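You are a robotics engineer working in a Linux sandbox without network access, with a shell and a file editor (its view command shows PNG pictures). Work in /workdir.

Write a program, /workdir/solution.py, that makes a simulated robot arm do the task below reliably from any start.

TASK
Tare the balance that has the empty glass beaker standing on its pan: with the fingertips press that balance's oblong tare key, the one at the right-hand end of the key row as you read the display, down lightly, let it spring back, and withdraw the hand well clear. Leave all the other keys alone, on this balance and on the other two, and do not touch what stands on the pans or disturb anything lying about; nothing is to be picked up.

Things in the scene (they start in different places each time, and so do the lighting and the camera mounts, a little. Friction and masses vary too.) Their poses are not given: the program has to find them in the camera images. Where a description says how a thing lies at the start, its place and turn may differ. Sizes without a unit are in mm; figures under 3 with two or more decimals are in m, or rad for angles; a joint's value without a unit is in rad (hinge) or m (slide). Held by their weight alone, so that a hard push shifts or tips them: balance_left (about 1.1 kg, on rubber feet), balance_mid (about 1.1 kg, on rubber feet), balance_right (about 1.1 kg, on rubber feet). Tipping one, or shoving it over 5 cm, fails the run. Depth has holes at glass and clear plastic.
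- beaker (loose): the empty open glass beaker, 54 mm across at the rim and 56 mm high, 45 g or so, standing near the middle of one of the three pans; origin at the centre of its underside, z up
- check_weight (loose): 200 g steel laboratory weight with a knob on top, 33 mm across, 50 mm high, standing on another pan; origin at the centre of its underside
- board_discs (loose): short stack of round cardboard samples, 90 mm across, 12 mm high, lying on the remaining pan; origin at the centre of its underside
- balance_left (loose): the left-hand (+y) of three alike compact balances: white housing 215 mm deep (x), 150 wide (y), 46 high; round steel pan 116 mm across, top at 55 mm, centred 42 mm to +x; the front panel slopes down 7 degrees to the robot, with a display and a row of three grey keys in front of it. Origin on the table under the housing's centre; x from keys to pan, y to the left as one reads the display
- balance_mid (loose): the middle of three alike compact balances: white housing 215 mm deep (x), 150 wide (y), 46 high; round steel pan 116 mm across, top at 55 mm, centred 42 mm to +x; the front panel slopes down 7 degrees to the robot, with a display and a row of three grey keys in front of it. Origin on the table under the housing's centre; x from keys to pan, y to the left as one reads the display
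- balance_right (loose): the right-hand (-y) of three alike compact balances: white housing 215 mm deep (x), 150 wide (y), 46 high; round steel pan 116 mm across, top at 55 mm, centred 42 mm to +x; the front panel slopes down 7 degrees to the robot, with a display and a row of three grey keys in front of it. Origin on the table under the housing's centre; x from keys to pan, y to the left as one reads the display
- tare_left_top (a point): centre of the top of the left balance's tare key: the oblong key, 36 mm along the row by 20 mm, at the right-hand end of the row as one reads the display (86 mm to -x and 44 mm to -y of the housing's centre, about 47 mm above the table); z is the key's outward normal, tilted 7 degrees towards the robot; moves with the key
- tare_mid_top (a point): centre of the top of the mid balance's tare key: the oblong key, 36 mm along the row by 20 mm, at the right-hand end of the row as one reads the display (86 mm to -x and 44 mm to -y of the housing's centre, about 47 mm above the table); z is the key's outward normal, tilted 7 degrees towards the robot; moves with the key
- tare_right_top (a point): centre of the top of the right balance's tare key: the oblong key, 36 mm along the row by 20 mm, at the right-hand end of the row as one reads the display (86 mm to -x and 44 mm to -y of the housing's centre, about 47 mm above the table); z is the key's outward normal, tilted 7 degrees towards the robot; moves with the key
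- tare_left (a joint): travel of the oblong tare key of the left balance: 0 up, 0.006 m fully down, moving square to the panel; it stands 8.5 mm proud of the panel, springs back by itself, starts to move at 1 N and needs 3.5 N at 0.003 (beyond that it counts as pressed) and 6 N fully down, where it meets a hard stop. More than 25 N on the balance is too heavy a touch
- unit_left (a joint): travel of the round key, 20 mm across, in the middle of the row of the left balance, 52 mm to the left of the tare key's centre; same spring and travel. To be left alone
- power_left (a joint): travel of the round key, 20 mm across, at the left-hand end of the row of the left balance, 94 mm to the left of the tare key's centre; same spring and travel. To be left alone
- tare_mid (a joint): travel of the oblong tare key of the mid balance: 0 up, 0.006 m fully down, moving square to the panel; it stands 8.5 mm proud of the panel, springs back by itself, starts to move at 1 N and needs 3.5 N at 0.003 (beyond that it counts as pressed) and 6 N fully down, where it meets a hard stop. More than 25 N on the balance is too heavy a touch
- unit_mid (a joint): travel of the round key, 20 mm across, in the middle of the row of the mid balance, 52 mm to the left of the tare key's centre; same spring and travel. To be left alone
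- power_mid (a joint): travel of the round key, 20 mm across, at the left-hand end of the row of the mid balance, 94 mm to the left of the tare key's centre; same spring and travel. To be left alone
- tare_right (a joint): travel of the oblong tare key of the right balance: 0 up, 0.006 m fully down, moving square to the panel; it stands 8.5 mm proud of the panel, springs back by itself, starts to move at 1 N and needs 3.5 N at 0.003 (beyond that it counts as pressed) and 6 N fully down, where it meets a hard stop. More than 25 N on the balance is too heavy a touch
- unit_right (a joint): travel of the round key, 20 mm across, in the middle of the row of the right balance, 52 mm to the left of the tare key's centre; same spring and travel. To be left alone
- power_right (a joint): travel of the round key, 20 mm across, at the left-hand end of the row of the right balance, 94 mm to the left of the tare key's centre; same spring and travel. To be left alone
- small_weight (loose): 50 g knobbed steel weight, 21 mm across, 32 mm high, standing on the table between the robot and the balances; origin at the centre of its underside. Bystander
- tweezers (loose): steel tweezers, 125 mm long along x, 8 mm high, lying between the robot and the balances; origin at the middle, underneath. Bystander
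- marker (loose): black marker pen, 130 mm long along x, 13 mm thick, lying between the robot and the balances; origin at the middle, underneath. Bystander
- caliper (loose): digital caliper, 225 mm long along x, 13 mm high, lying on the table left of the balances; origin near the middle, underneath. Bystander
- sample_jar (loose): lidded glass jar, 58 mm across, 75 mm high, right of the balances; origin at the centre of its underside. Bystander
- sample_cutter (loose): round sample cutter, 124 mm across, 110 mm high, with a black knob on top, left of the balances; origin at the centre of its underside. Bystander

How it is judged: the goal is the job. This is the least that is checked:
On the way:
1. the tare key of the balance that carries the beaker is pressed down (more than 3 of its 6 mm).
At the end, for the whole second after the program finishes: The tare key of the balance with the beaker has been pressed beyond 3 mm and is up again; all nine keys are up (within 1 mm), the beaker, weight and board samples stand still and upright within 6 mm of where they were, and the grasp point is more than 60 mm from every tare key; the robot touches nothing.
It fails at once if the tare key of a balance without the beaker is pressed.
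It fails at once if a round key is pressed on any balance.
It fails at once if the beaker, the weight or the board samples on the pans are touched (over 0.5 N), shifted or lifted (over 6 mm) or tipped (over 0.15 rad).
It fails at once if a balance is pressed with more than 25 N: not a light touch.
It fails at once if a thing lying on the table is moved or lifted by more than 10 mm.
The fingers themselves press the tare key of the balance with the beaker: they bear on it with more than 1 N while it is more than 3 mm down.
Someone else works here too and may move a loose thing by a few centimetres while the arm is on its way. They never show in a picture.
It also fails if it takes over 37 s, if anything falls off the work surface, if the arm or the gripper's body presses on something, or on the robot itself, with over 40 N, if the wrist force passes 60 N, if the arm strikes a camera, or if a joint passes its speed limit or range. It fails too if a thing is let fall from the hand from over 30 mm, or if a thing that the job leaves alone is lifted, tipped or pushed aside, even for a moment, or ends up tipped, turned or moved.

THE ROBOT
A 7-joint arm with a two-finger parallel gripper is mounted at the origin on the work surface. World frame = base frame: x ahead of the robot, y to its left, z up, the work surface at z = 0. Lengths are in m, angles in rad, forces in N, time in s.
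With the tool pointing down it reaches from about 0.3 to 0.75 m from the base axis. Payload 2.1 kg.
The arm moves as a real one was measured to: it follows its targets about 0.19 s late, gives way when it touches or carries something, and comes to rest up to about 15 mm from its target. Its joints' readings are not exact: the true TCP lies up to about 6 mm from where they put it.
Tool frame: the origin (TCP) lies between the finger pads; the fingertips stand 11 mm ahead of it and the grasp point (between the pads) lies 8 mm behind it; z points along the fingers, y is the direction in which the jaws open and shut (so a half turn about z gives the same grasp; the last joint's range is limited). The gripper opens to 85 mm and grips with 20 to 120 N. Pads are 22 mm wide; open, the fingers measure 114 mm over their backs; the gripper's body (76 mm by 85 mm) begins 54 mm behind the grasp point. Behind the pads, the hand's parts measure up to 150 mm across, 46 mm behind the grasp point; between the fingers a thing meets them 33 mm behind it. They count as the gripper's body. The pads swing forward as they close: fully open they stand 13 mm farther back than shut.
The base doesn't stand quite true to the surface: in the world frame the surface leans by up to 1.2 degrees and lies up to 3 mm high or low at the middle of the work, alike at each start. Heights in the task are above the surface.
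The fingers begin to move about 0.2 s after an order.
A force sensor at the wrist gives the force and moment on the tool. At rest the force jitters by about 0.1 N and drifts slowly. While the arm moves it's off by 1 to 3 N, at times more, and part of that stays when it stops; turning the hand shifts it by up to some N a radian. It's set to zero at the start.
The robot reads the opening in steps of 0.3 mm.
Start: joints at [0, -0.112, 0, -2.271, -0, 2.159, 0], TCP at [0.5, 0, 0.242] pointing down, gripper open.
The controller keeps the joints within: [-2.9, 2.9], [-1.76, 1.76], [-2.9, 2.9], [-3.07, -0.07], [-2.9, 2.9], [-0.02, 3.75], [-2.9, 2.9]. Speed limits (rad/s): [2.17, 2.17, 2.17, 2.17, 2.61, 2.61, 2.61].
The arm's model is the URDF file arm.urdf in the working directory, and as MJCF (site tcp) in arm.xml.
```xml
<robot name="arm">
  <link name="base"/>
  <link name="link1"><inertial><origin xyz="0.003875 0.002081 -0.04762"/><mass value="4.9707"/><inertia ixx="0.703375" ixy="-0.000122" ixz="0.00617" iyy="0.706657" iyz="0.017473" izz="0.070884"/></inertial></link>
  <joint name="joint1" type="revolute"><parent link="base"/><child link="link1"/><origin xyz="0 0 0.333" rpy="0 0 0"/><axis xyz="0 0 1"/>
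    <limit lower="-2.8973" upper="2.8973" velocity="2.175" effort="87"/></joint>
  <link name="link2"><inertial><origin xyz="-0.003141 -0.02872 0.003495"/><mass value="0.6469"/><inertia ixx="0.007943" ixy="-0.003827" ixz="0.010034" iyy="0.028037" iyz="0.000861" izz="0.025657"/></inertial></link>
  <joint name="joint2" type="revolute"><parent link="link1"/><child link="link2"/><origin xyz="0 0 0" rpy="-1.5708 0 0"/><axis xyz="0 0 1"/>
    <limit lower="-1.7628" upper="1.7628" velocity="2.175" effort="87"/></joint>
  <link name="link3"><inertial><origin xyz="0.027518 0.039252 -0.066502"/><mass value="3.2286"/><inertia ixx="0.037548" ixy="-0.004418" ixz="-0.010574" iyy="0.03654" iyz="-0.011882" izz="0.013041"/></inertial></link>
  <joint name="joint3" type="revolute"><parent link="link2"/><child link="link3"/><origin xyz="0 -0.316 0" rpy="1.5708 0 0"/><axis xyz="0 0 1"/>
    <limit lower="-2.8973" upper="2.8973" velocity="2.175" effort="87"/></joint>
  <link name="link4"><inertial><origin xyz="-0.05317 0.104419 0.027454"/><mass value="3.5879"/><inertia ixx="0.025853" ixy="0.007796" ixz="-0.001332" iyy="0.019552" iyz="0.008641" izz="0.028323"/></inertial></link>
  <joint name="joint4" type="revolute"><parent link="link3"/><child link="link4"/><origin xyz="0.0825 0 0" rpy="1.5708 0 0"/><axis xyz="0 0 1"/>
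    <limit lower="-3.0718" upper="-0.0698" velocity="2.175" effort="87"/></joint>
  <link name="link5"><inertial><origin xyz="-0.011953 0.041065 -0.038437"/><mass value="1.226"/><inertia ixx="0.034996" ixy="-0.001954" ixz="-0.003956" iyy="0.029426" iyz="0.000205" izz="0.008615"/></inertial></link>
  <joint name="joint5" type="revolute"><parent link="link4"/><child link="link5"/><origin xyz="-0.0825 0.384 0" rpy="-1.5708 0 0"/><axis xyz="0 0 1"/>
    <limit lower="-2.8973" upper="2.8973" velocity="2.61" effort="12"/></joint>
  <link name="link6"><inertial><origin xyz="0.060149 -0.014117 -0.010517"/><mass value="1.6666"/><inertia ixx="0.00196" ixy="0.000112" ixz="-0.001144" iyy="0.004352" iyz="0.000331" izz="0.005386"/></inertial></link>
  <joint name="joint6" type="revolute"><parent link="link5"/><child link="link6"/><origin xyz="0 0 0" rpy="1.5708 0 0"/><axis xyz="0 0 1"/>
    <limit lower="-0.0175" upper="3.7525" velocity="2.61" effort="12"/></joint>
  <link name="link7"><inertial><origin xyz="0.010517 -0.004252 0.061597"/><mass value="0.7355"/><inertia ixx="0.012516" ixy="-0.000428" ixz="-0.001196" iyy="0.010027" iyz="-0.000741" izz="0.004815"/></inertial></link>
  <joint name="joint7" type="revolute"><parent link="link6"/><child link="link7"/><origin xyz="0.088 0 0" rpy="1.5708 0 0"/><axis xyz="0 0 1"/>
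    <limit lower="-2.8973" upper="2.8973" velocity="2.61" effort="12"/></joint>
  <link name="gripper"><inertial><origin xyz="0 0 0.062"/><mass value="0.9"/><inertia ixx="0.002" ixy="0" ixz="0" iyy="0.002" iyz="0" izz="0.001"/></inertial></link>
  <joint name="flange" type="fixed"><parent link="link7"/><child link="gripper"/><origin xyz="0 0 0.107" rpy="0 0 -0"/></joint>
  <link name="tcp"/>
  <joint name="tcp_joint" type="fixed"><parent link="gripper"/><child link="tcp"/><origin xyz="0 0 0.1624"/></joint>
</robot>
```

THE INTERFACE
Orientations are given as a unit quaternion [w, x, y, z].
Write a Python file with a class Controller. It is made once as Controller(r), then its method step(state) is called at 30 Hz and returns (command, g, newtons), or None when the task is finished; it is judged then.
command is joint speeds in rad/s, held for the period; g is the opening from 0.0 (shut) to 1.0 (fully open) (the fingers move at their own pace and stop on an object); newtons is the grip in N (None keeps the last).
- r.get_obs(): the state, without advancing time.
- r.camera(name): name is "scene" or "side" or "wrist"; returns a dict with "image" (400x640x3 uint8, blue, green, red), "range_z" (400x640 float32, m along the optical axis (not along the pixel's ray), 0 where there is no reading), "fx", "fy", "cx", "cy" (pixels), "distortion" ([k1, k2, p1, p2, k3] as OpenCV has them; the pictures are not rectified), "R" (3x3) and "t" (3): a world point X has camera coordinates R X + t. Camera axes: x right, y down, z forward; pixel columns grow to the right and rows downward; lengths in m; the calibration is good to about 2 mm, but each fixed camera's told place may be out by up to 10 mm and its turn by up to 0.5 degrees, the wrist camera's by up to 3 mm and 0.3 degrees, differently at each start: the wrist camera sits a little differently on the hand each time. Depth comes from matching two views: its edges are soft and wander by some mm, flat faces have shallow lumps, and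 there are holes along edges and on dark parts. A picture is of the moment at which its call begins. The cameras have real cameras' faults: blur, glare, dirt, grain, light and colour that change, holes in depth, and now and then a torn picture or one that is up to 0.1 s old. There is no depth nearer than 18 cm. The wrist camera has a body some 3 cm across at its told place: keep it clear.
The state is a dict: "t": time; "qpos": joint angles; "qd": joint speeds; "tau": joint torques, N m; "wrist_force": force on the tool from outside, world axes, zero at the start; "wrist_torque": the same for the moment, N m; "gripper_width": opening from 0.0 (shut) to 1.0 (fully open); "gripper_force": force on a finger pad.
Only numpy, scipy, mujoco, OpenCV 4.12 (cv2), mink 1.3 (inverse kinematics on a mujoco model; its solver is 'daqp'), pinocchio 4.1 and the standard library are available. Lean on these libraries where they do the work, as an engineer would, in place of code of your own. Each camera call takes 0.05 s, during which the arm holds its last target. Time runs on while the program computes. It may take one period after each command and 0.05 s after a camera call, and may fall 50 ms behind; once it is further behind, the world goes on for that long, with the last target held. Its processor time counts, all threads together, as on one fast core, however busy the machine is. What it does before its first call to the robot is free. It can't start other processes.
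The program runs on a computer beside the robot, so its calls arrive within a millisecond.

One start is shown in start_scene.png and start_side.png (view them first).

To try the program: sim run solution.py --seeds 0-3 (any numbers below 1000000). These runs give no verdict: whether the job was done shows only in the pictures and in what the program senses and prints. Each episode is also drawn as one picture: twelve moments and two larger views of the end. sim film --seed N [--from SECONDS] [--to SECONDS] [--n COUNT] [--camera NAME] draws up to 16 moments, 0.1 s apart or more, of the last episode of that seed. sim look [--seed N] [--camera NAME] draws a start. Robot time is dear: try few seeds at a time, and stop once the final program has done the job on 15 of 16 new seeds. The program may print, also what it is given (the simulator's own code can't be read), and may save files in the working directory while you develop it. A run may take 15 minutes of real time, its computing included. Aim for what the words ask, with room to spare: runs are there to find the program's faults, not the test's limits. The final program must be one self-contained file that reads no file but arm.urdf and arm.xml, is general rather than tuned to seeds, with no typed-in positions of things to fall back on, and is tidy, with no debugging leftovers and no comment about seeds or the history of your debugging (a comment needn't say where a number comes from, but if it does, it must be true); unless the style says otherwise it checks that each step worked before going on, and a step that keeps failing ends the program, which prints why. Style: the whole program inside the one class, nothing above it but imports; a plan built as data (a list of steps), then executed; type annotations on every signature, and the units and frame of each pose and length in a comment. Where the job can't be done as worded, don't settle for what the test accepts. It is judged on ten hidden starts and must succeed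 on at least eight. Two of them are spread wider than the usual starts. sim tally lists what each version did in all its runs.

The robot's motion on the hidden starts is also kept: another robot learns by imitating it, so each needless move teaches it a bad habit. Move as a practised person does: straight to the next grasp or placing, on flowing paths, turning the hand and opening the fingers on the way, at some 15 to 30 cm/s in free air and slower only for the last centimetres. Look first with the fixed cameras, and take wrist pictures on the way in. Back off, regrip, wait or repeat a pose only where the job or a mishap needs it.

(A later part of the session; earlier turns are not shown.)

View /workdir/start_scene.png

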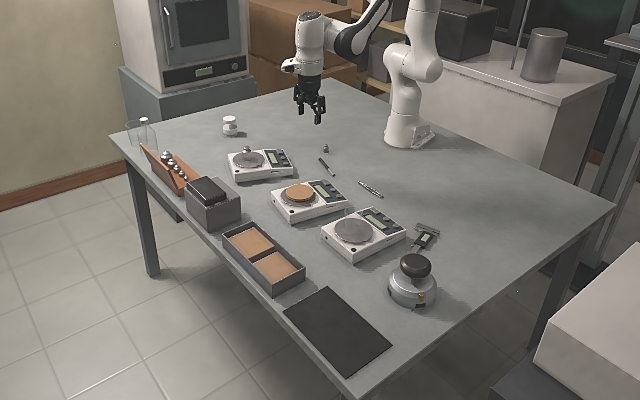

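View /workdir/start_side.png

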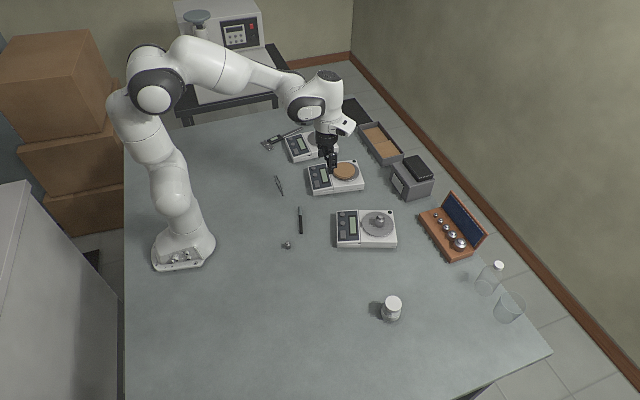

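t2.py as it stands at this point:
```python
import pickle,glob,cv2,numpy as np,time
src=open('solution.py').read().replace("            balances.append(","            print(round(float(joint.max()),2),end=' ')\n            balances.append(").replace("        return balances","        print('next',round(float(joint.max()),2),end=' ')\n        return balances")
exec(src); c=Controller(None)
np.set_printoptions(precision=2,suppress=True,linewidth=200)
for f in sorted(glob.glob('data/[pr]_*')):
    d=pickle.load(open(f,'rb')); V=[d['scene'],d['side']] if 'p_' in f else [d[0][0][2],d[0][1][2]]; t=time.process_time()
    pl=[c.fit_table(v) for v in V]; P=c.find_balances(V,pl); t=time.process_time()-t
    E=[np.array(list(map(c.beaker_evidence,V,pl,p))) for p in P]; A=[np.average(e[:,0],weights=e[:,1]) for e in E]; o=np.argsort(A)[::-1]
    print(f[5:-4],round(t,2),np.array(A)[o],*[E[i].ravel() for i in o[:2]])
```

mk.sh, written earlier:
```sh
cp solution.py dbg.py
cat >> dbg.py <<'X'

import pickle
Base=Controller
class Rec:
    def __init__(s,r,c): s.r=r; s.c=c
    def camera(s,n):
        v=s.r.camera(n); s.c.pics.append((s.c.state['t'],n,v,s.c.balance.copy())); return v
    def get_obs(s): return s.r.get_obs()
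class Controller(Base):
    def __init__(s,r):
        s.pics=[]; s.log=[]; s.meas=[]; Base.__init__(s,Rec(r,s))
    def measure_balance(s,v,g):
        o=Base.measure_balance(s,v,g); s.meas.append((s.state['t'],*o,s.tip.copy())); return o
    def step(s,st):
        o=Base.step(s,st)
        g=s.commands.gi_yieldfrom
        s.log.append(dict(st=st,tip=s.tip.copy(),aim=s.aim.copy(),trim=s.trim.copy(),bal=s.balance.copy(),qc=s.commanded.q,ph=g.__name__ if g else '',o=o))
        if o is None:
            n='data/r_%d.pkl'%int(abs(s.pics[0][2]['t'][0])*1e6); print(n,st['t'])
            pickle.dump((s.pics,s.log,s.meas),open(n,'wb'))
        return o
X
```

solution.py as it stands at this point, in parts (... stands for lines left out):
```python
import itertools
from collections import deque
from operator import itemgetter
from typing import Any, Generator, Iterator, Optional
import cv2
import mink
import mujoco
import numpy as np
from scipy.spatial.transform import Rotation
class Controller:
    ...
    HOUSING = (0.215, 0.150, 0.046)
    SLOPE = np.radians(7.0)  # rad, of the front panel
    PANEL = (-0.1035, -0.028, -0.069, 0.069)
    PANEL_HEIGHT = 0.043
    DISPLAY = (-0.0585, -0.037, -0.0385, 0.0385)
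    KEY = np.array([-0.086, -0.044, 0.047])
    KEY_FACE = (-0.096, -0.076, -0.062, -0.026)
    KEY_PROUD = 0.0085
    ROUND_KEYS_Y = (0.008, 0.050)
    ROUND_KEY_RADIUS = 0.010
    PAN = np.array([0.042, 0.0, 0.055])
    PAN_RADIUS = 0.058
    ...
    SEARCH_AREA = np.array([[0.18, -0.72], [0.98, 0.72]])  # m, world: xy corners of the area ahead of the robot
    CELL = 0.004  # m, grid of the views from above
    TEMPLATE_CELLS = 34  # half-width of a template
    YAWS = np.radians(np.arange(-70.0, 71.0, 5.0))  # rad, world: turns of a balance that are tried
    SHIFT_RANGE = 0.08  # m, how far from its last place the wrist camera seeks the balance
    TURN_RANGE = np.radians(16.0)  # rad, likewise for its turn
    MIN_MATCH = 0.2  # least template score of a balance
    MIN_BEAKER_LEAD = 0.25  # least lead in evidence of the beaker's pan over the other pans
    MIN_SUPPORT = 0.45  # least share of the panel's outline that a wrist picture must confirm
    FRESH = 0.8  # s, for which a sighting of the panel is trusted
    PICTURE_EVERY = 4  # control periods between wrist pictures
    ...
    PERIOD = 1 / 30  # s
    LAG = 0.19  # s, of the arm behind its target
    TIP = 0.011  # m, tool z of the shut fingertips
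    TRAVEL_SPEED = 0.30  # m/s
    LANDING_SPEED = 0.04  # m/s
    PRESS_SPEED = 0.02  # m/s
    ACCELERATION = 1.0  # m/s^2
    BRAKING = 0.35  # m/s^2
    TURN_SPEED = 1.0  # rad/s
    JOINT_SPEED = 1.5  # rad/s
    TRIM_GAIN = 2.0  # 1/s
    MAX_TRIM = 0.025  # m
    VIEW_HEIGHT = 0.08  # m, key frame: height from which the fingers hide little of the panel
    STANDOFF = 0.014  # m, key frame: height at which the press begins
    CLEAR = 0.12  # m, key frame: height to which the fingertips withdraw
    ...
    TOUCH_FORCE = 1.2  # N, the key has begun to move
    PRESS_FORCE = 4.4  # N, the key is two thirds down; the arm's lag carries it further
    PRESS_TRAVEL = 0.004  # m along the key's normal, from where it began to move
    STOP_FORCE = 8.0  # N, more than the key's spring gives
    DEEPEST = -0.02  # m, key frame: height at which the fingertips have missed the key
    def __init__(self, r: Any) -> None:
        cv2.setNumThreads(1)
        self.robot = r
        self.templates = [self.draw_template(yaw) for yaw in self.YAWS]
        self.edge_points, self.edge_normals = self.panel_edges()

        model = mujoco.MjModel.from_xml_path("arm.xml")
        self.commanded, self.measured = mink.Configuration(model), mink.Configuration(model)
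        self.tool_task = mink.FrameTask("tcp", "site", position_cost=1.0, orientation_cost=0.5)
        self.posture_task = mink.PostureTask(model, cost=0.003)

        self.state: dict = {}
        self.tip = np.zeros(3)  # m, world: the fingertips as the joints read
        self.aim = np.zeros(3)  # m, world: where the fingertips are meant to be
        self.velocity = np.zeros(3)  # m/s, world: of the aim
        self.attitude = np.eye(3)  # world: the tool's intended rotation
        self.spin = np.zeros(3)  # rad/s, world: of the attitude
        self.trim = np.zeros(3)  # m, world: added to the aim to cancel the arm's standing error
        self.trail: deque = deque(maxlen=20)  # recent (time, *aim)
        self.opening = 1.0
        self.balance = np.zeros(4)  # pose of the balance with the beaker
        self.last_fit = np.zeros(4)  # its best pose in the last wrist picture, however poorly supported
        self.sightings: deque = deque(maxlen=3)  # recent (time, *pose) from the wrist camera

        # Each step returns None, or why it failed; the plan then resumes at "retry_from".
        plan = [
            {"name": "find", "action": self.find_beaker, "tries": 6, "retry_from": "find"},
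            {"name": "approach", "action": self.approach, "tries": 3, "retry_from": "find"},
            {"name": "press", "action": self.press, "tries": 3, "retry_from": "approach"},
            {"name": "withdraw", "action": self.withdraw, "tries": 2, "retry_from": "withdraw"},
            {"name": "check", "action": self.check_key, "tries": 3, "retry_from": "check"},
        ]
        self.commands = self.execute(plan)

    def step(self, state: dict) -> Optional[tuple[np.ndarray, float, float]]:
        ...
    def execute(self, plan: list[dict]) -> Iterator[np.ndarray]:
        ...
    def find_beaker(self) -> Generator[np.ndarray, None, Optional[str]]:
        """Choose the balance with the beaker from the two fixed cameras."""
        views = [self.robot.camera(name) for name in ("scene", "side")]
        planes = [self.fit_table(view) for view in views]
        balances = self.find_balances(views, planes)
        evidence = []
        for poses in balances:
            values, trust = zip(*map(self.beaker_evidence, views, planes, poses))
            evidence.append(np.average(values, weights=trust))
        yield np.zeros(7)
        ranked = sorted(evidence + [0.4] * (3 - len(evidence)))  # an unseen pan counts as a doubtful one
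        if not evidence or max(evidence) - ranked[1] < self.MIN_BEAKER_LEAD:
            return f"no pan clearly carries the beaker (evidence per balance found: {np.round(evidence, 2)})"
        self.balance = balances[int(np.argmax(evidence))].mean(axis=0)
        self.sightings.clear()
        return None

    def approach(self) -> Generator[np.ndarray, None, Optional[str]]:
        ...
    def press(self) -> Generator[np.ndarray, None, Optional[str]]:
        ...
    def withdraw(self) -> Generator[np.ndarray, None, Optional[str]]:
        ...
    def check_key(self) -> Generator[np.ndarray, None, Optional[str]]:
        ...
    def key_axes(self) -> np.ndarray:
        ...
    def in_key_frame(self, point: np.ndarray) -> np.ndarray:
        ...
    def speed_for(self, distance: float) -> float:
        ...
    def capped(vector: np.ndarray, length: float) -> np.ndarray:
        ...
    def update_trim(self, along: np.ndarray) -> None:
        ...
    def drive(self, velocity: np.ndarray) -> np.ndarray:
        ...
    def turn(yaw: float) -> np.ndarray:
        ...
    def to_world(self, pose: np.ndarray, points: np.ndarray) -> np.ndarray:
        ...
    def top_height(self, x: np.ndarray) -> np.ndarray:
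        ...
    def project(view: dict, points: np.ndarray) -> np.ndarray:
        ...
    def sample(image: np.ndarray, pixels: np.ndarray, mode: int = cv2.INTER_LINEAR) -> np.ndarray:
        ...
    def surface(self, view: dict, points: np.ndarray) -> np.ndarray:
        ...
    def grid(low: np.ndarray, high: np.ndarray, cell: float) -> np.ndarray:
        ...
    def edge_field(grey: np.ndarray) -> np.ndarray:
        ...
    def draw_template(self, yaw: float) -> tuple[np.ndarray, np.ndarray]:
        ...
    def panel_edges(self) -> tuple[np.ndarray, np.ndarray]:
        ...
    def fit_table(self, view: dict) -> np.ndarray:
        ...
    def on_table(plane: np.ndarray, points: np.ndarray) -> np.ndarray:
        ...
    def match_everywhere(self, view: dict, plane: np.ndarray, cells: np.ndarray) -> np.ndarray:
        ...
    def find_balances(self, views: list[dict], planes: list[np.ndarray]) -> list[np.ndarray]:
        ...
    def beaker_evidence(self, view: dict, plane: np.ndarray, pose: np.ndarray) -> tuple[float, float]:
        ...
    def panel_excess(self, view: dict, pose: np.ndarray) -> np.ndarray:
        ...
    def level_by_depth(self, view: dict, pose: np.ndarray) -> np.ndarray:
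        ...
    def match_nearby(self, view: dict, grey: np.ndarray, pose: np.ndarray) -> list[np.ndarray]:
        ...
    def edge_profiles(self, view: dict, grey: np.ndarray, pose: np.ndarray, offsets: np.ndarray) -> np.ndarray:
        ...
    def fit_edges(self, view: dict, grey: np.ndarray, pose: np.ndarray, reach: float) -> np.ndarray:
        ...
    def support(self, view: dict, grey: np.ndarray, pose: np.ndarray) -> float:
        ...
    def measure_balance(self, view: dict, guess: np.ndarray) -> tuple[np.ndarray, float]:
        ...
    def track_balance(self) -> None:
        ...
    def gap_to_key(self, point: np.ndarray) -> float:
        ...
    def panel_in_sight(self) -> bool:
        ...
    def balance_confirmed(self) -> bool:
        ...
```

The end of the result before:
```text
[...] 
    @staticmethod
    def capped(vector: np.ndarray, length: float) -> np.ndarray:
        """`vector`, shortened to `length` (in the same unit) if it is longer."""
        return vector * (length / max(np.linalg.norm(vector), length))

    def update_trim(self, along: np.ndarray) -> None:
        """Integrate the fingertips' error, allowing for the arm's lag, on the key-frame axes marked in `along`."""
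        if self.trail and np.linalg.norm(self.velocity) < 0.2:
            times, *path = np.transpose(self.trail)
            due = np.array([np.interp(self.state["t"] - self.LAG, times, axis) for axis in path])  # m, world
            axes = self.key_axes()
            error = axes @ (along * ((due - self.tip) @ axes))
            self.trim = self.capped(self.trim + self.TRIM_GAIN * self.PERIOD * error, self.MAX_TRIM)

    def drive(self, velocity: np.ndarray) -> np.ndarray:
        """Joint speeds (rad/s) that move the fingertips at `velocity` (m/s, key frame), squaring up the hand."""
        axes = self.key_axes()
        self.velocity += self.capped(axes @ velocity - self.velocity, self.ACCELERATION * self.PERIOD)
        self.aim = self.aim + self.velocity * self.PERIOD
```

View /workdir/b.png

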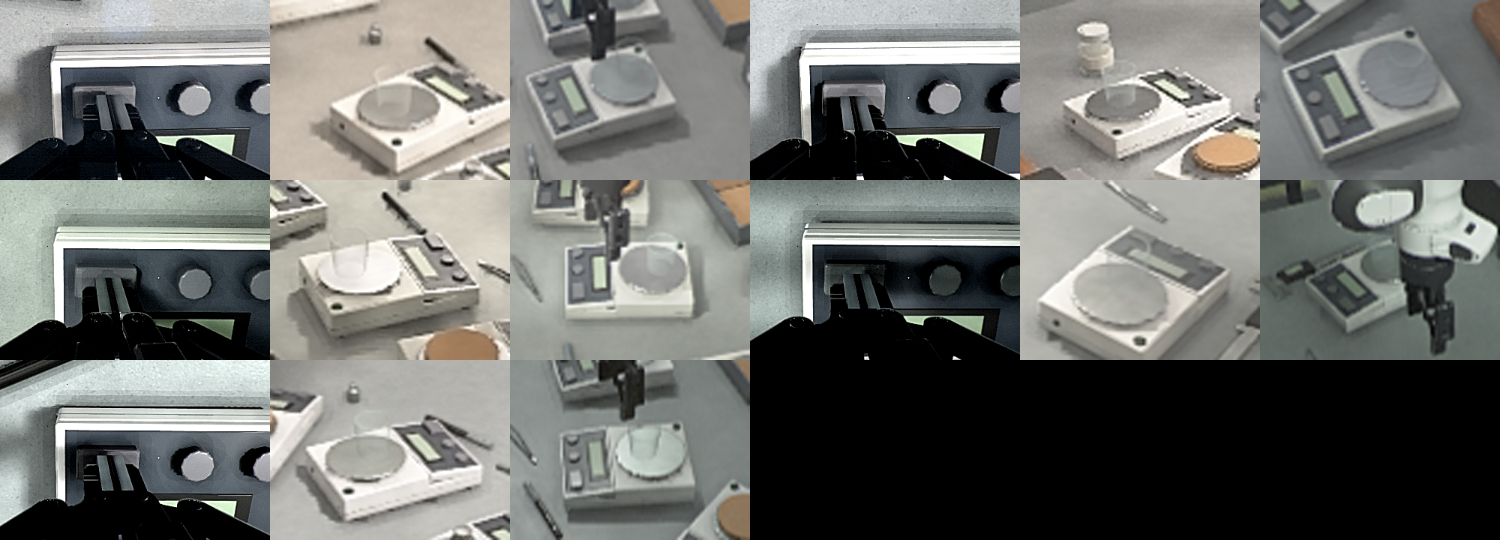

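```bash
cd /workdir; sed -i 's/max(evidence) - ranked\[1\] </max(evidence) - max(ranked[1], 0.0) </; s/# recent (time, \*aim)/# recent aims: time (s), then x, y, z (m, world)/; s/# recent (time, \*pose) from the wrist camera/# recent well-supported fits: time (s), then pose/' solution.py; sh mk.sh; sim run dbg.py --seeds 100-105 | tee out.txt | grep -v "drawn\|printed\|data/"; python sm.py
```

View /workdir/b.png

```text
seed 100: ran (6.5 s, 0.3 s of it while the program computed)
  peaks (forces smoothed over 0.04 s; joint_speed as a share of its limit): {'wrist_N': 6.14, 'joint_speed': 0.29}
    The balance with the beaker is tared.
seed 101: ran (5.6 s, 0.38 s of it while the program computed)
  peaks (forces smoothed over 0.04 s; joint_speed as a share of its limit): {'wrist_N': 6.91, 'joint_speed': 0.32}
    The balance with the beaker is tared.
seed 102: ran (5.28 s, 0.48 s of it while the program computed)
  peaks (forces smoothed over 0.04 s; joint_speed as a share of its limit): {'wrist_N': 5.81, 'joint_speed': 0.3}
    The balance with the beaker is tared.
seed 103: ran (5.43 s, 0.38 s of it while the program computed)
  peaks (forces smoothed over 0.04 s; joint_speed as a share of its limit): {'wrist_N': 5.96, 'joint_speed': 0.29}
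    The balance with the beaker is tared.
seed 104: ran (6.05 s, 0.28 s of it while the program computed)
  peaks (forces smoothed over 0.04 s; joint_speed as a share of its limit): {'wrist_N': 6.1, 'joint_speed': 0.24}
    The balance with the beaker is tared.
seed 105: ran (7.07 s, 0.28 s of it while the program computed)
  peaks (forces smoothed over 0.04 s; joint_speed as a share of its limit): {'wrist_N': 5.87, 'joint_speed': 0.35}
    The balance with the beaker is tared.
6 run
317265 T5.2 bal [57.2 33.8 -6.8] touch [ 2.5 -1.0 -1.9] travel 6.1 Fmax [3.9 3.7 5.7] leave [5.8 1.1] dur 0.90 end [  9.0   4.1 112.1] sunk 1.5 shift [ 1.9 -1.3] v 258
      167:0/15 167:0/15 166:0/15 160:-2/13 154:33/4 149:47/4 147:62/3 141:98/4 132:98/3 119:97/2 100:93/2 77:86/1 52:81/1 30:67/1 14:59/0 9:56/0 4:53/0 112:97/2
362749 T4.2 bal [57.2 12.1 20.7] touch [-2.1  0.4 -2.3] travel 6.3 Fmax [5.1 0.9 5.6] leave [ 0.5 -0.6] dur 0.83 end [  8.4  -7.2 110.8] sunk 0.6 shift [-0.3 -2.3] v 248
      179:100/5 179:100/5 176:100/5 156:100/4 124:97/3 90:90/2 62:84/1 40:74/1 23:62/0 15:53/0 10:52/0 6:53/0 110:100/2
349016 T3.9 bal [60.8  7.3  5.1] touch [-1.8 -0.6  1.5] travel 4.8 Fmax [4.9 0.3 5.4] leave [ 1.0 -0.7] dur 0.57 end [ 10.8  -1.8 112.9] sunk 0.9 shift [ 0.5 -2.3] v 242
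      184:100/5 184:100/4 179:100/4 156:98/4 120:91/3 85:86/2 58:77/1 36:63/1 17:52/0 11:51/0 7:49/0 112:95/2
343291 T4.1 bal [58.6  9.5  2.9] touch [-1.5 -0.3 -0.2] travel 5.7 Fmax [4.7 0.4 5.3] leave [ 2.2 -0.5] dur 0.73 end [ 10.4  -4.0 111.7] sunk 1.0 shift [ 0.3 -2.8] v 244
      179:100/6 179:100/6 173:100/5 152:100/4 124:96/3 93:92/3 65:86/2 41:69/1 23:56/1 15:52/1 10:55/0 6:53/0 111:100/3
364782 T4.7 bal [64.2 23.4 -4.3] touch [ 1.9 -1.1 -0.9] travel 6.9 Fmax [4.3 2.0 5.8] leave [5.9 0.1] dur 0.93 end [ 11.2   2.4 112.5] sunk 1.3 shift [ 1.2 -1.6] v 250
      178:58/5 178:58/5 177:57/5 172:67/4 163:94/4 148:97/3 128:93/2 109:90/1 87:86/1 63:80/1 39:70/0 21:59/0 13:55/0 9:56/0 5:54/0 112:100/2
373028 T5.7 bal [ 58.6 -36.3  19.1] touch [ 1.0 -0.4 -1.5] travel 5.6 Fmax [1.9 4.1 5.2] leave [ 2.8 -3.2] dur 0.87 end [  2.9  -7.2 113.4] sunk 0.5 shift [-1.6 -0.9] v 260
      166:0/7 166:0/7 166:0/7 162:0/10 159:24/11 159:45/8 157:62/7 153:88/5 149:93/4 142:93/3 133:70/2 122:74/1 109:91/1 94:85/0 76:83/0 54:66/0 32:60/0 15:56/0 10:54/0 6:53/0 113:94/2
```

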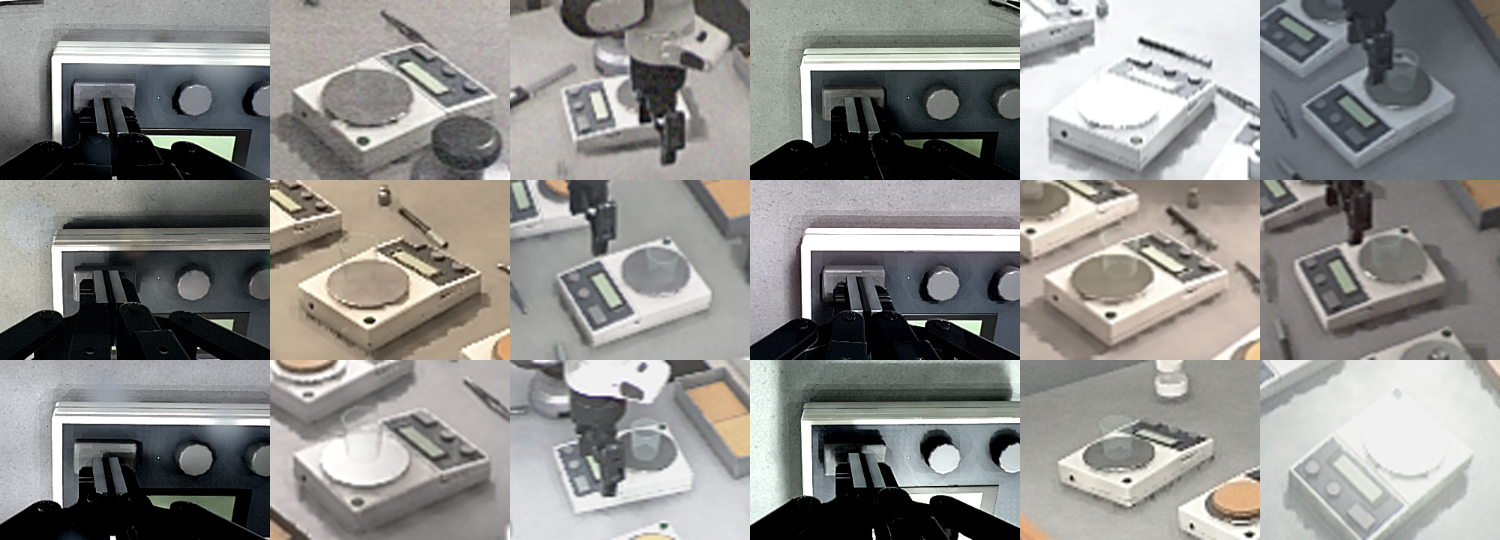

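```bash
cd /workdir; sim run dbg.py --seeds 106-111 | tee out.txt | grep -v "drawn\|printed\|data/"; python sm.py; python t2.py | grep r_ | cut -c1-70
```

View /workdir/b.png

```text
seed 106: ran (6.22 s, 0.36 s of it while the program computed)
  peaks (forces smoothed over 0.04 s; joint_speed as a share of its limit): {'wrist_N': 6.73, 'joint_speed': 0.29}
    The balance with the beaker is tared.
seed 107: ran (6.39 s, 0.33 s of it while the program computed)
  peaks (forces smoothed over 0.04 s; joint_speed as a share of its limit): {'wrist_N': 6.41, 'joint_speed': 0.25}
    The balance with the beaker is tared.
seed 108: ran (5.28 s, 0.33 s of it while the program computed)
  peaks (forces smoothed over 0.04 s; joint_speed as a share of its limit): {'wrist_N': 5.77, 'joint_speed': 0.42}
    The balance with the beaker is tared.
seed 109: ran (5.94 s, 0.29 s of it while the program computed)
  peaks (forces smoothed over 0.04 s; joint_speed as a share of its limit): {'wrist_N': 6.83, 'joint_speed': 0.24}
    The balance with the beaker is tared.
seed 110: ran (6.63 s, 0.28 s of it while the program computed)
  peaks (forces smoothed over 0.04 s; joint_speed as a share of its limit): {'wrist_N': 6.19, 'joint_speed': 0.24}
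    The balance with the beaker is tared.
seed 111: ran (5.78 s, 0.37 s of it while the program computed)
  peaks (forces smoothed over 0.04 s; joint_speed as a share of its limit): {'wrist_N': 6.63, 'joint_speed': 0.44}
    The balance with the beaker is tared.
6 run
373387 T4.9 bal [ 54.3 -18.6  -8.7] touch [-0.5 -0.7 -3.5] travel 6.3 Fmax [5.8 1.4 5.6] leave [ 2.4 -1.5] dur 0.83 end [ 10.8  -3.4 111.1] sunk 0.8 shift [-0.2 -2.5] v 250
      177:93/6 177:93/6 175:93/5 168:93/4 158:62/3 146:67/3 135:67/2 121:99/1 103:90/1 81:85/1 56:81/1 33:60/1 16:52/0 10:50/0 6:49/0 111:100/3
376720 T5.0 bal [ 57.9 -24.2  -2.0] touch [ 1.0  0.0 -0.2] travel 6.3 Fmax [5.0 2.8 5.6] leave [ 4.7 -1.3] dur 0.87 end [ 10.7  -4.6 112.8] sunk 0.6 shift [-1.3 -2.1] v 248
      181:62/6 181:62/6 180:62/6 174:62/5 166:62/4 160:62/3 153:58/2 140:68/1 124:77/0 108:86/1 89:83/1 66:80/1 41:64/1 23:57/0 14:56/0 9:56/0 5:55/0 112:100/2
354943 T3.9 bal [52.2  1.7 26.0] touch [-2.6 -0.1  1.4] travel 5.3 Fmax [3.7 2.4 5.2] leave [-0.6 -1.2] dur 0.57 end [  7.1  -7.0 112.4] sunk 0.3 shift [-1.6 -2.1] v 244
      174:100/7 174:100/7 172:100/6 158:100/5 135:100/4 110:95/3 86:90/2 60:85/2 38:73/1 17:53/0 10:52/0 5:47/0 112:100/3
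361575 T4.6 bal [66.1 -8.2  6.0] touch [ 0.6  0.1 -0.8] travel 6.9 Fmax [5.6 2.0 5.8] leave [ 3.9 -0.7] dur 0.90 end [ 11.6  -3.0 114.5] sunk 0.8 shift [-0.6 -1.8] v 248
      185:74/3 185:74/3 185:83/3 180:87/3 165:88/1 142:85/2 119:80/1 93:80/1 66:74/1 42:56/0 24:55/0 16:50/0 11:55/0 7:54/0 114:100/2
345550 T5.3 bal [ 59.7 -27.1  -3.6] touch [ 1.0  0.1 -2.3] travel 5.9 Fmax [4.8 2.8 6.0] leave [ 5.1 -1.5] dur 0.87 end [ 11.3  -4.9 112.6] sunk 0.8 shift [-1.1 -2.1] v 251
      182:7/13 182:7/15 181:8/13 175:8/12 169:22/6 166:40/3 162:53/3 153:55/4 144:62/2 135:94/2 119:91/2 94:84/1 66:80/1 41:69/1 24:58/0 15:53/0 11:55/0 6:53/0 112:100/2
369055 T4.4 bal [59.5  3.0 35.3] touch [-0.4  2.2 -2.6] travel 5.4 Fmax [3.6 3.8 5.9] leave [1.2 0.0] dur 0.87 end [  3.5  -8.4 113.3] sunk 0.1 shift [-2.0 -1.5] v 250
      178:100/3 178:100/3 177:99/3 167:91/3 143:96/2 110:89/2 79:86/1 53:80/1 33:70/0 18:60/0 12:53/0 7:56/0 113:95/3
0.52 0.5 0.46 next 0.12 r_317265 0.33 [ 0.92 -0.21 -0.88] [ 0.94  1.  
0.56 0.5 0.38 next 0.11 r_319777 0.28 [ 0.92 -0.3  -0.93] [0.94 1.   0
0.53 0.51 0.47 next 0.13 r_326731 0.3 [ 0.98 -0.38 -0.95] [0.97 1.   0
0.52 0.5 0.49 next 0.11 r_326989 0.31 [ 0.81 -0.29 -0.81] [0.88 1.   0
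0.54 0.44 0.37 next 0.12 r_329310 0.31 [ 0.86 -0.35 -0.99] [0.87 1.   
0.53 0.48 0.47 next 0.11 r_340021 0.29 [ 0.95 -0.26 -0.96] [1.  1.  0.
0.57 0.52 0.49 next 0.09 r_341877 0.29 [ 0.99 -0.42 -0.9 ] [0.99 1.   
0.52 0.47 0.46 next 0.1 r_343291 0.3 [ 0.89 -0.15 -0.93] [0.91 1.   0.
0.53 0.49 0.33 next 0.13 r_345550 0.32 [ 0.81 -0.32 -0.56] [0.89 1.   
0.55 0.47 0.45 next 0.13 r_348320 0.32 [ 0.81 -0.2  -0.92] [0.82 1.   
0.56 0.53 0.47 next 0.1 r_349016 0.32 [ 0.87 -0.32 -0.94] [0.8  1.   0
0.53 0.49 0.48 next 0.1 r_354385 0.32 [ 0.9  -0.26 -0.91] [0.92 1.   0
0.47 0.4 0.39 next 0.13 r_354943 0.32 [ 0.93 -0.48 -0.89] [0.94 1.   0
0.46 0.39 0.36 next 0.1 r_361528 0.32 [ 0.91 -0.19 -0.9 ] [0.88 1.   0
0.56 0.54 0.38 next 0.11 r_361575 0.32 [ 0.95 -0.43 -0.93] [0.97 1.   
0.52 0.5 0.47 next 0.09 r_362749 0.32 [ 0.95  0.1  -0.44] [0.96 1.   0
0.52 0.5 0.44 next 0.09 r_363089 0.3 [ 0.96 -0.41 -0.96] [0.96 1.   0.
0.52 0.49 0.36 next 0.1 r_364782 0.28 [ 0.99 -0.27 -0.5 ] [0.98 1.   1
0.52 0.51 0.48 next 0.13 r_369055 0.32 [ 1.   -0.27 -0.95] [0.99 1.   
0.54 0.48 0.44 next 0.12 r_370566 0.3 [ 0.87 -0.12 -0.91] [0.86 1.   0
0.54 0.49 0.44 next 0.11 r_373028 0.31 [ 0.96 -0.27 -0.57] [0.99 1.   
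0.5 0.46 0.45 next 0.13 r_373387 0.32 [ 0.87 -0.27 -0.95] [0.93 1.   0
0.52 0.52 0.47 next 0.09 r_375953 0.3 [ 0.95 -0.33 -0.86] [0.97 1.   0
0.54 0.5 0.49 next 0.12 r_376720 0.28 [ 0.74 -0.3  -0.96] [0.83 1.   0
0.54 0.53 0.52 next 0.12 r_384252 0.31 [ 0.97 -0.45 -0.97] [0.98 1.   
0.53 0.51 0.46 next 0.14 r_395685 0.31 [ 0.94 -0.3  -0.94] [0.95 1.
```

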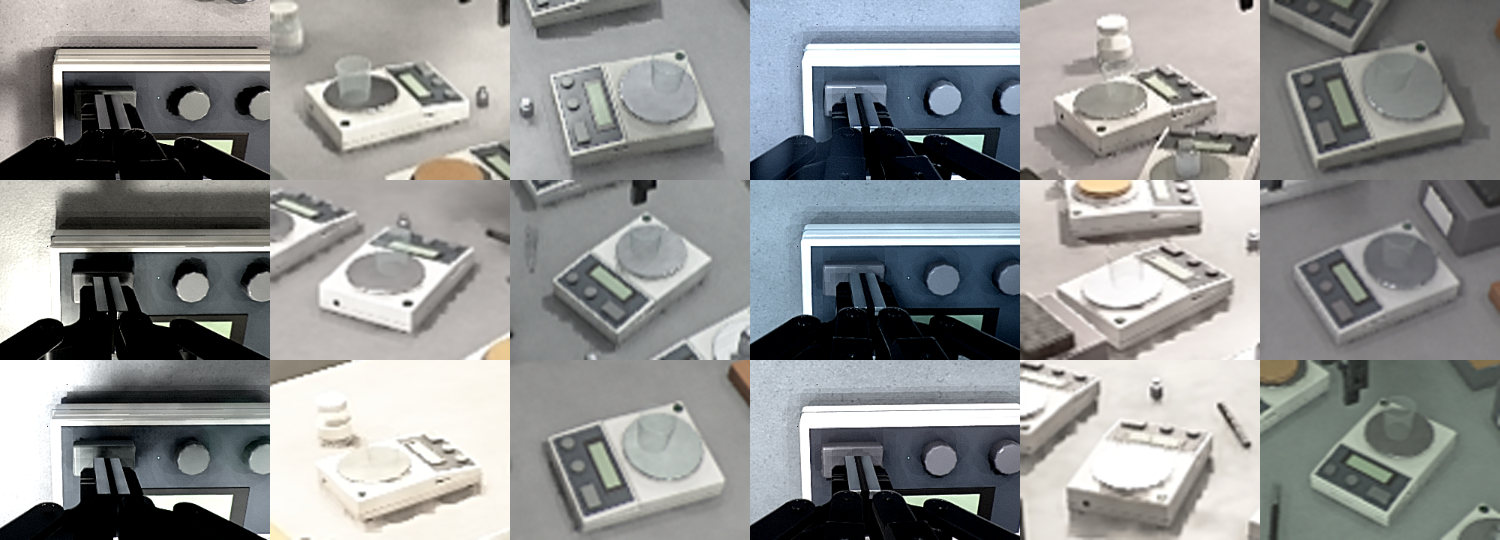

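```bash
cd /workdir; sim run solution.py --seeds 112-115 | tee out.txt; python - <<'E'
import re,cv2,numpy as np
I=[cv2.resize(cv2.imread(f),None,fx=.8,fy=.8,interpolation=cv2.INTER_AREA) for f in re.findall(r'/workdir/pics/\S+png',open('out.txt').read())]
cv2.imwrite('b.png',np.vstack([np.hstack(I[:2]),np.hstack(I[2:])]))
print(open('dbg.py').read().startswith(open('solution.py').read()))
E
sim tally; grep -n -i "seed\|debug\|pickle\|lambda" solution.py
```

View /workdir/b.png

```text
seed 112: ran (6.28 s, 0.27 s of it while the program computed)
  peaks (forces smoothed over 0.04 s; joint_speed as a share of its limit): {'wrist_N': 6.2, 'joint_speed': 0.45}
  printed:
    The balance with the beaker is tared.
seed 113: ran (6.73 s, 0.27 s of it while the program computed)
  peaks (forces smoothed over 0.04 s; joint_speed as a share of its limit): {'wrist_N': 6.78, 'joint_speed': 0.28}
  printed:
    The balance with the beaker is tared.
seed 114: ran (5.29 s, 0.28 s of it while the program computed)
  peaks (forces smoothed over 0.04 s; joint_speed as a share of its limit): {'wrist_N': 6.31, 'joint_speed': 0.3}
  printed:
    The balance with the beaker is tared.
seed 115: ran (5.74 s, 0.28 s of it while the program computed)
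  peaks (forces smoothed over 0.04 s; joint_speed as a share of its limit): {'wrist_N': 5.71, 'joint_speed': 0.23}
  printed:
    The balance with the beaker is tared.
seed 112 drawn, picture: /workdir/pics/film_44_112.png
seed 113 drawn, picture: /workdir/pics/film_44_113.png
seed 114 drawn, picture: /workdir/pics/film_44_114.png
seed 115 drawn, picture: /workdir/pics/film_44_115.png
4 run
True
version 1, probe.py: 12 runs, on seeds 0-11; peak wrist force 0 N, highest fall 0 mm, largest shift of a thing to be left alone 0 mm
version 2, dbg.py: 2 runs, on seeds 0-1; peak wrist force 12 N, highest fall 0 mm, largest shift of a thing to be left alone 0 mm
version 3, dbg.py: 6 runs, on seeds 2-7; peak wrist force 13 N, highest fall 0 mm, largest shift of a thing to be left alone 1 mm
version 4, dbg2.py: 3 runs, on seeds 7-9; peak wrist force 11 N, highest fall 0 mm, largest shift of a thing to be left alone 0 mm
version 5, dbg2.py: 1 runs, on seeds 9; peak wrist force 6 N, highest fall 0 mm, largest shift of a thing to be left alone 0 mm
version 6, dbg.py: 4 runs, on seeds 10-13; peak wrist force 6 N, highest fall 0 mm, largest shift of a thing to be left alone 0 mm
version 7, dbg.py: 12 runs, on seeds 100-111; peak wrist force 7 N, highest fall 0 mm, largest shift of a thing to be left alone 0 mm
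version 8, solution.py as it stands: 4 runs, on seeds 112-115; peak wrist force 7 N, highest fall 0 mm, largest shift of a thing to be left alone 0 mm
```

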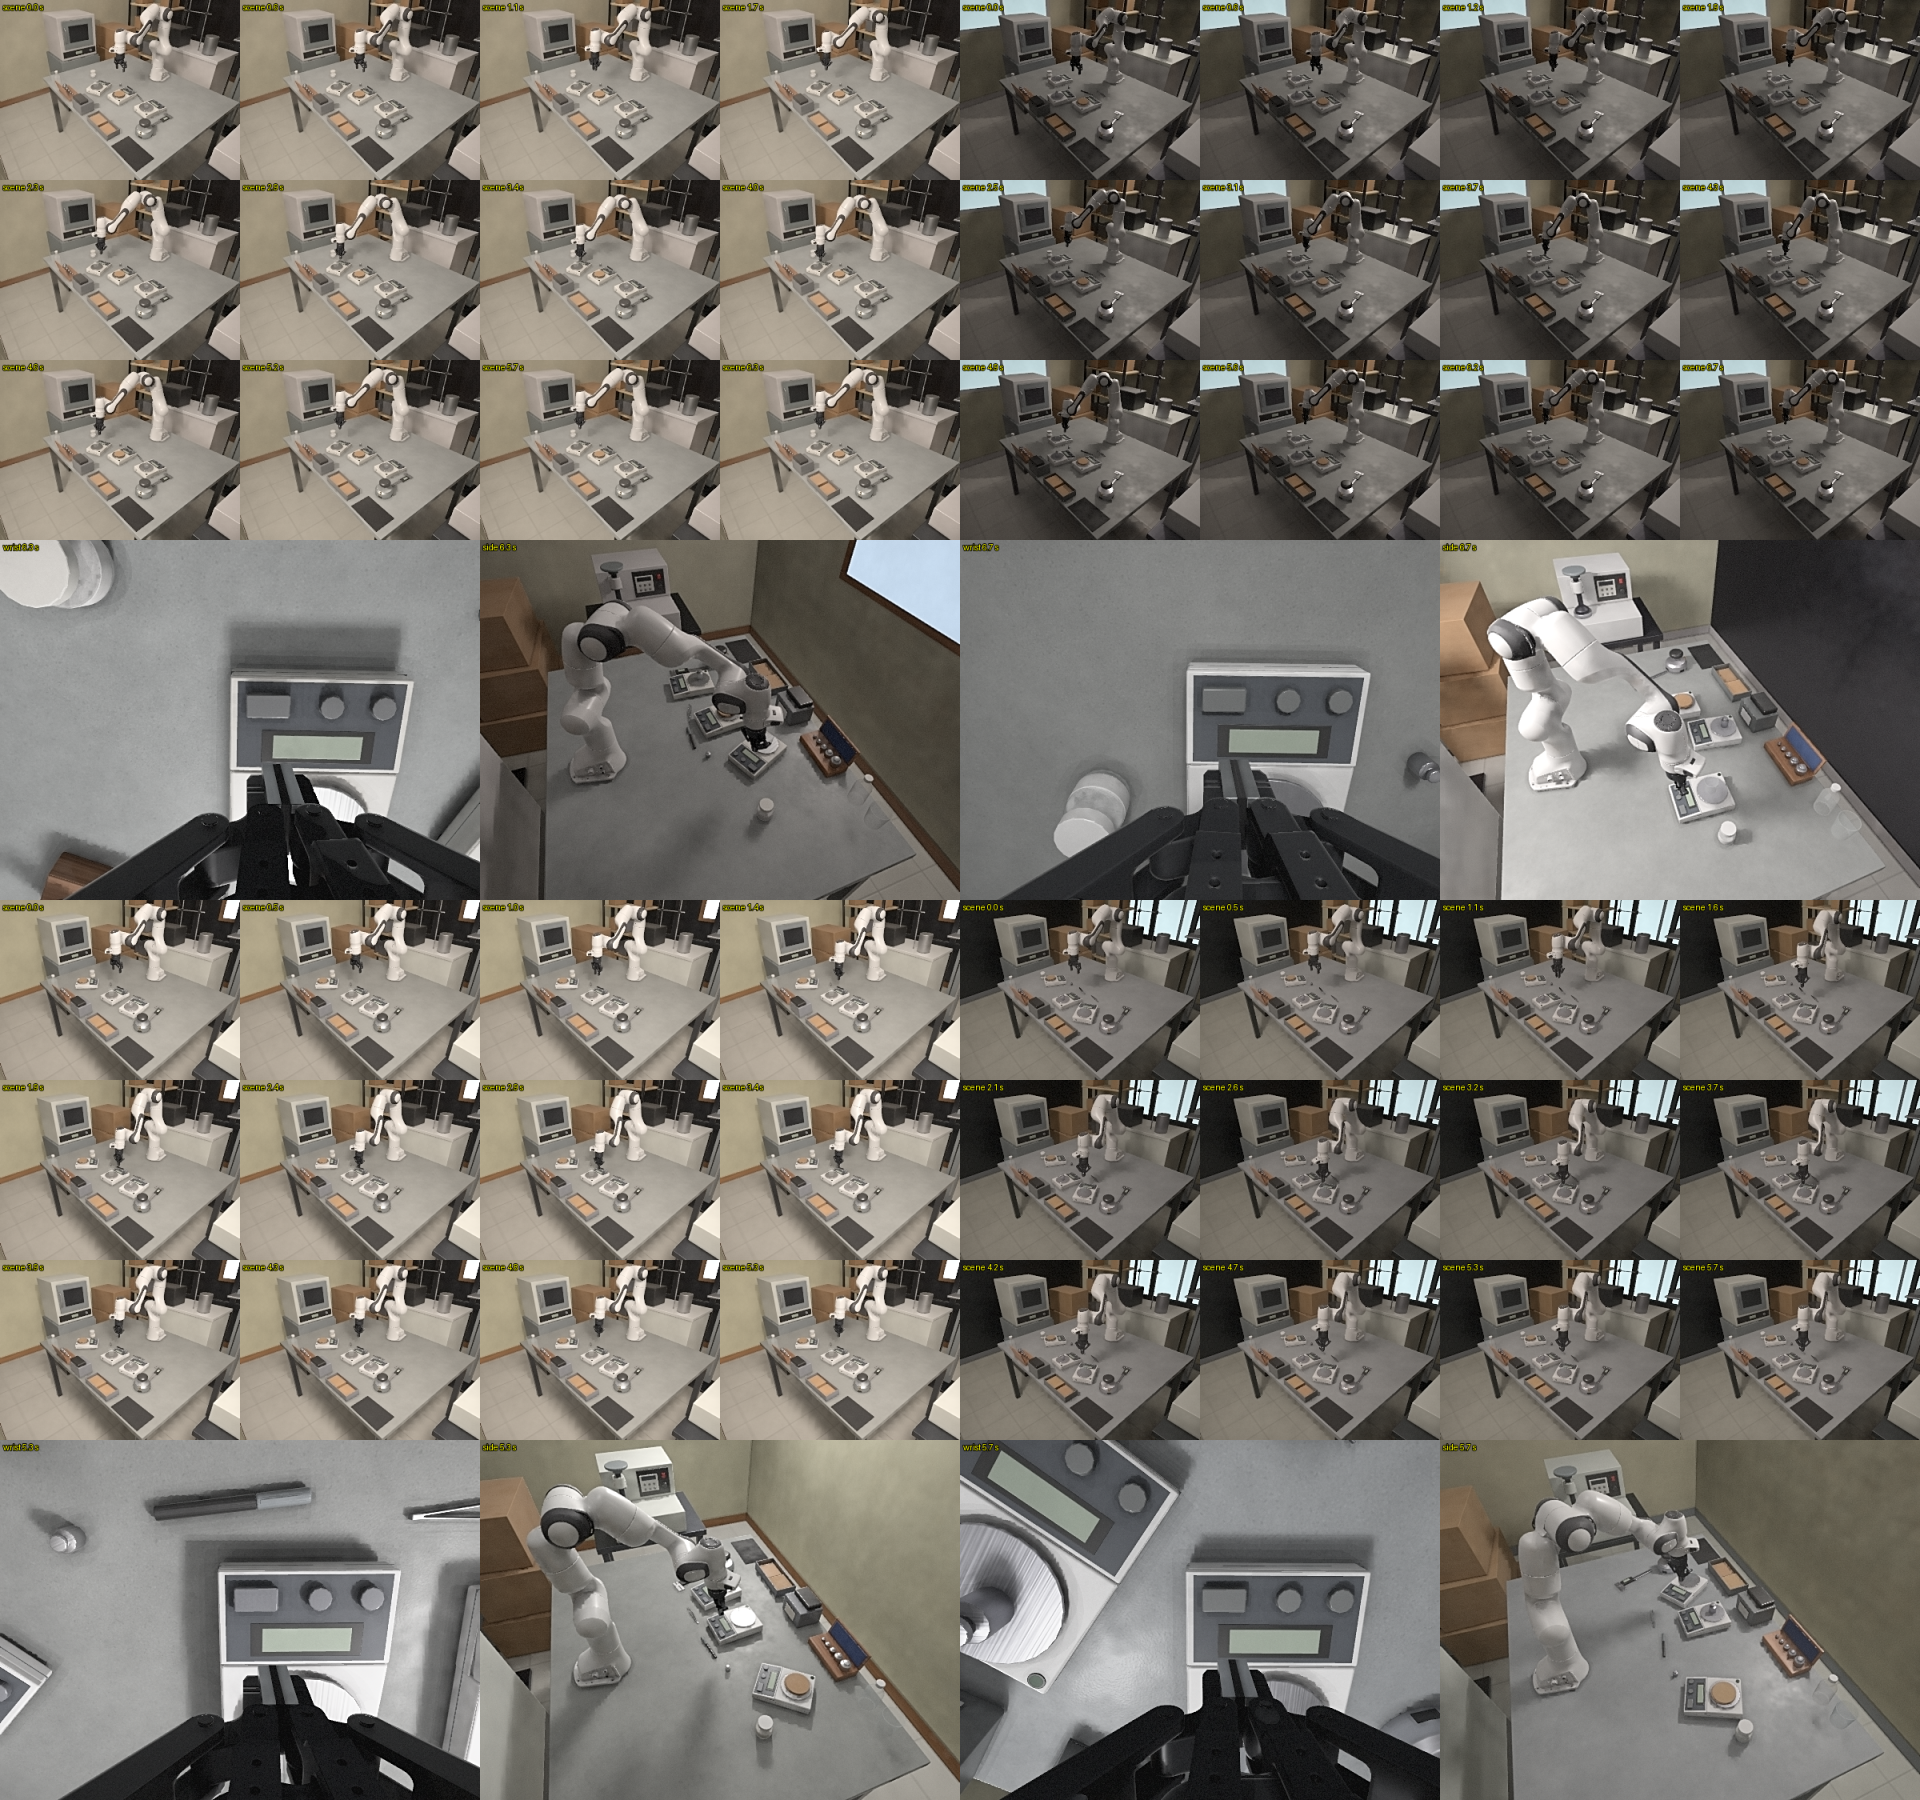

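```bash
cd /workdir; rm -rf data __pycache__ a.png b.png an.py build.py dbg.py dbg2.py ed.py ed[2-5].py head.txt percep.txt m.py mk.sh o2 out.txt probe.py sm.py t[1-4].py v.py; ls
```

```text
arm.urdf
arm.xml
pics
solution.py
start_scene.png
start_side.png
```

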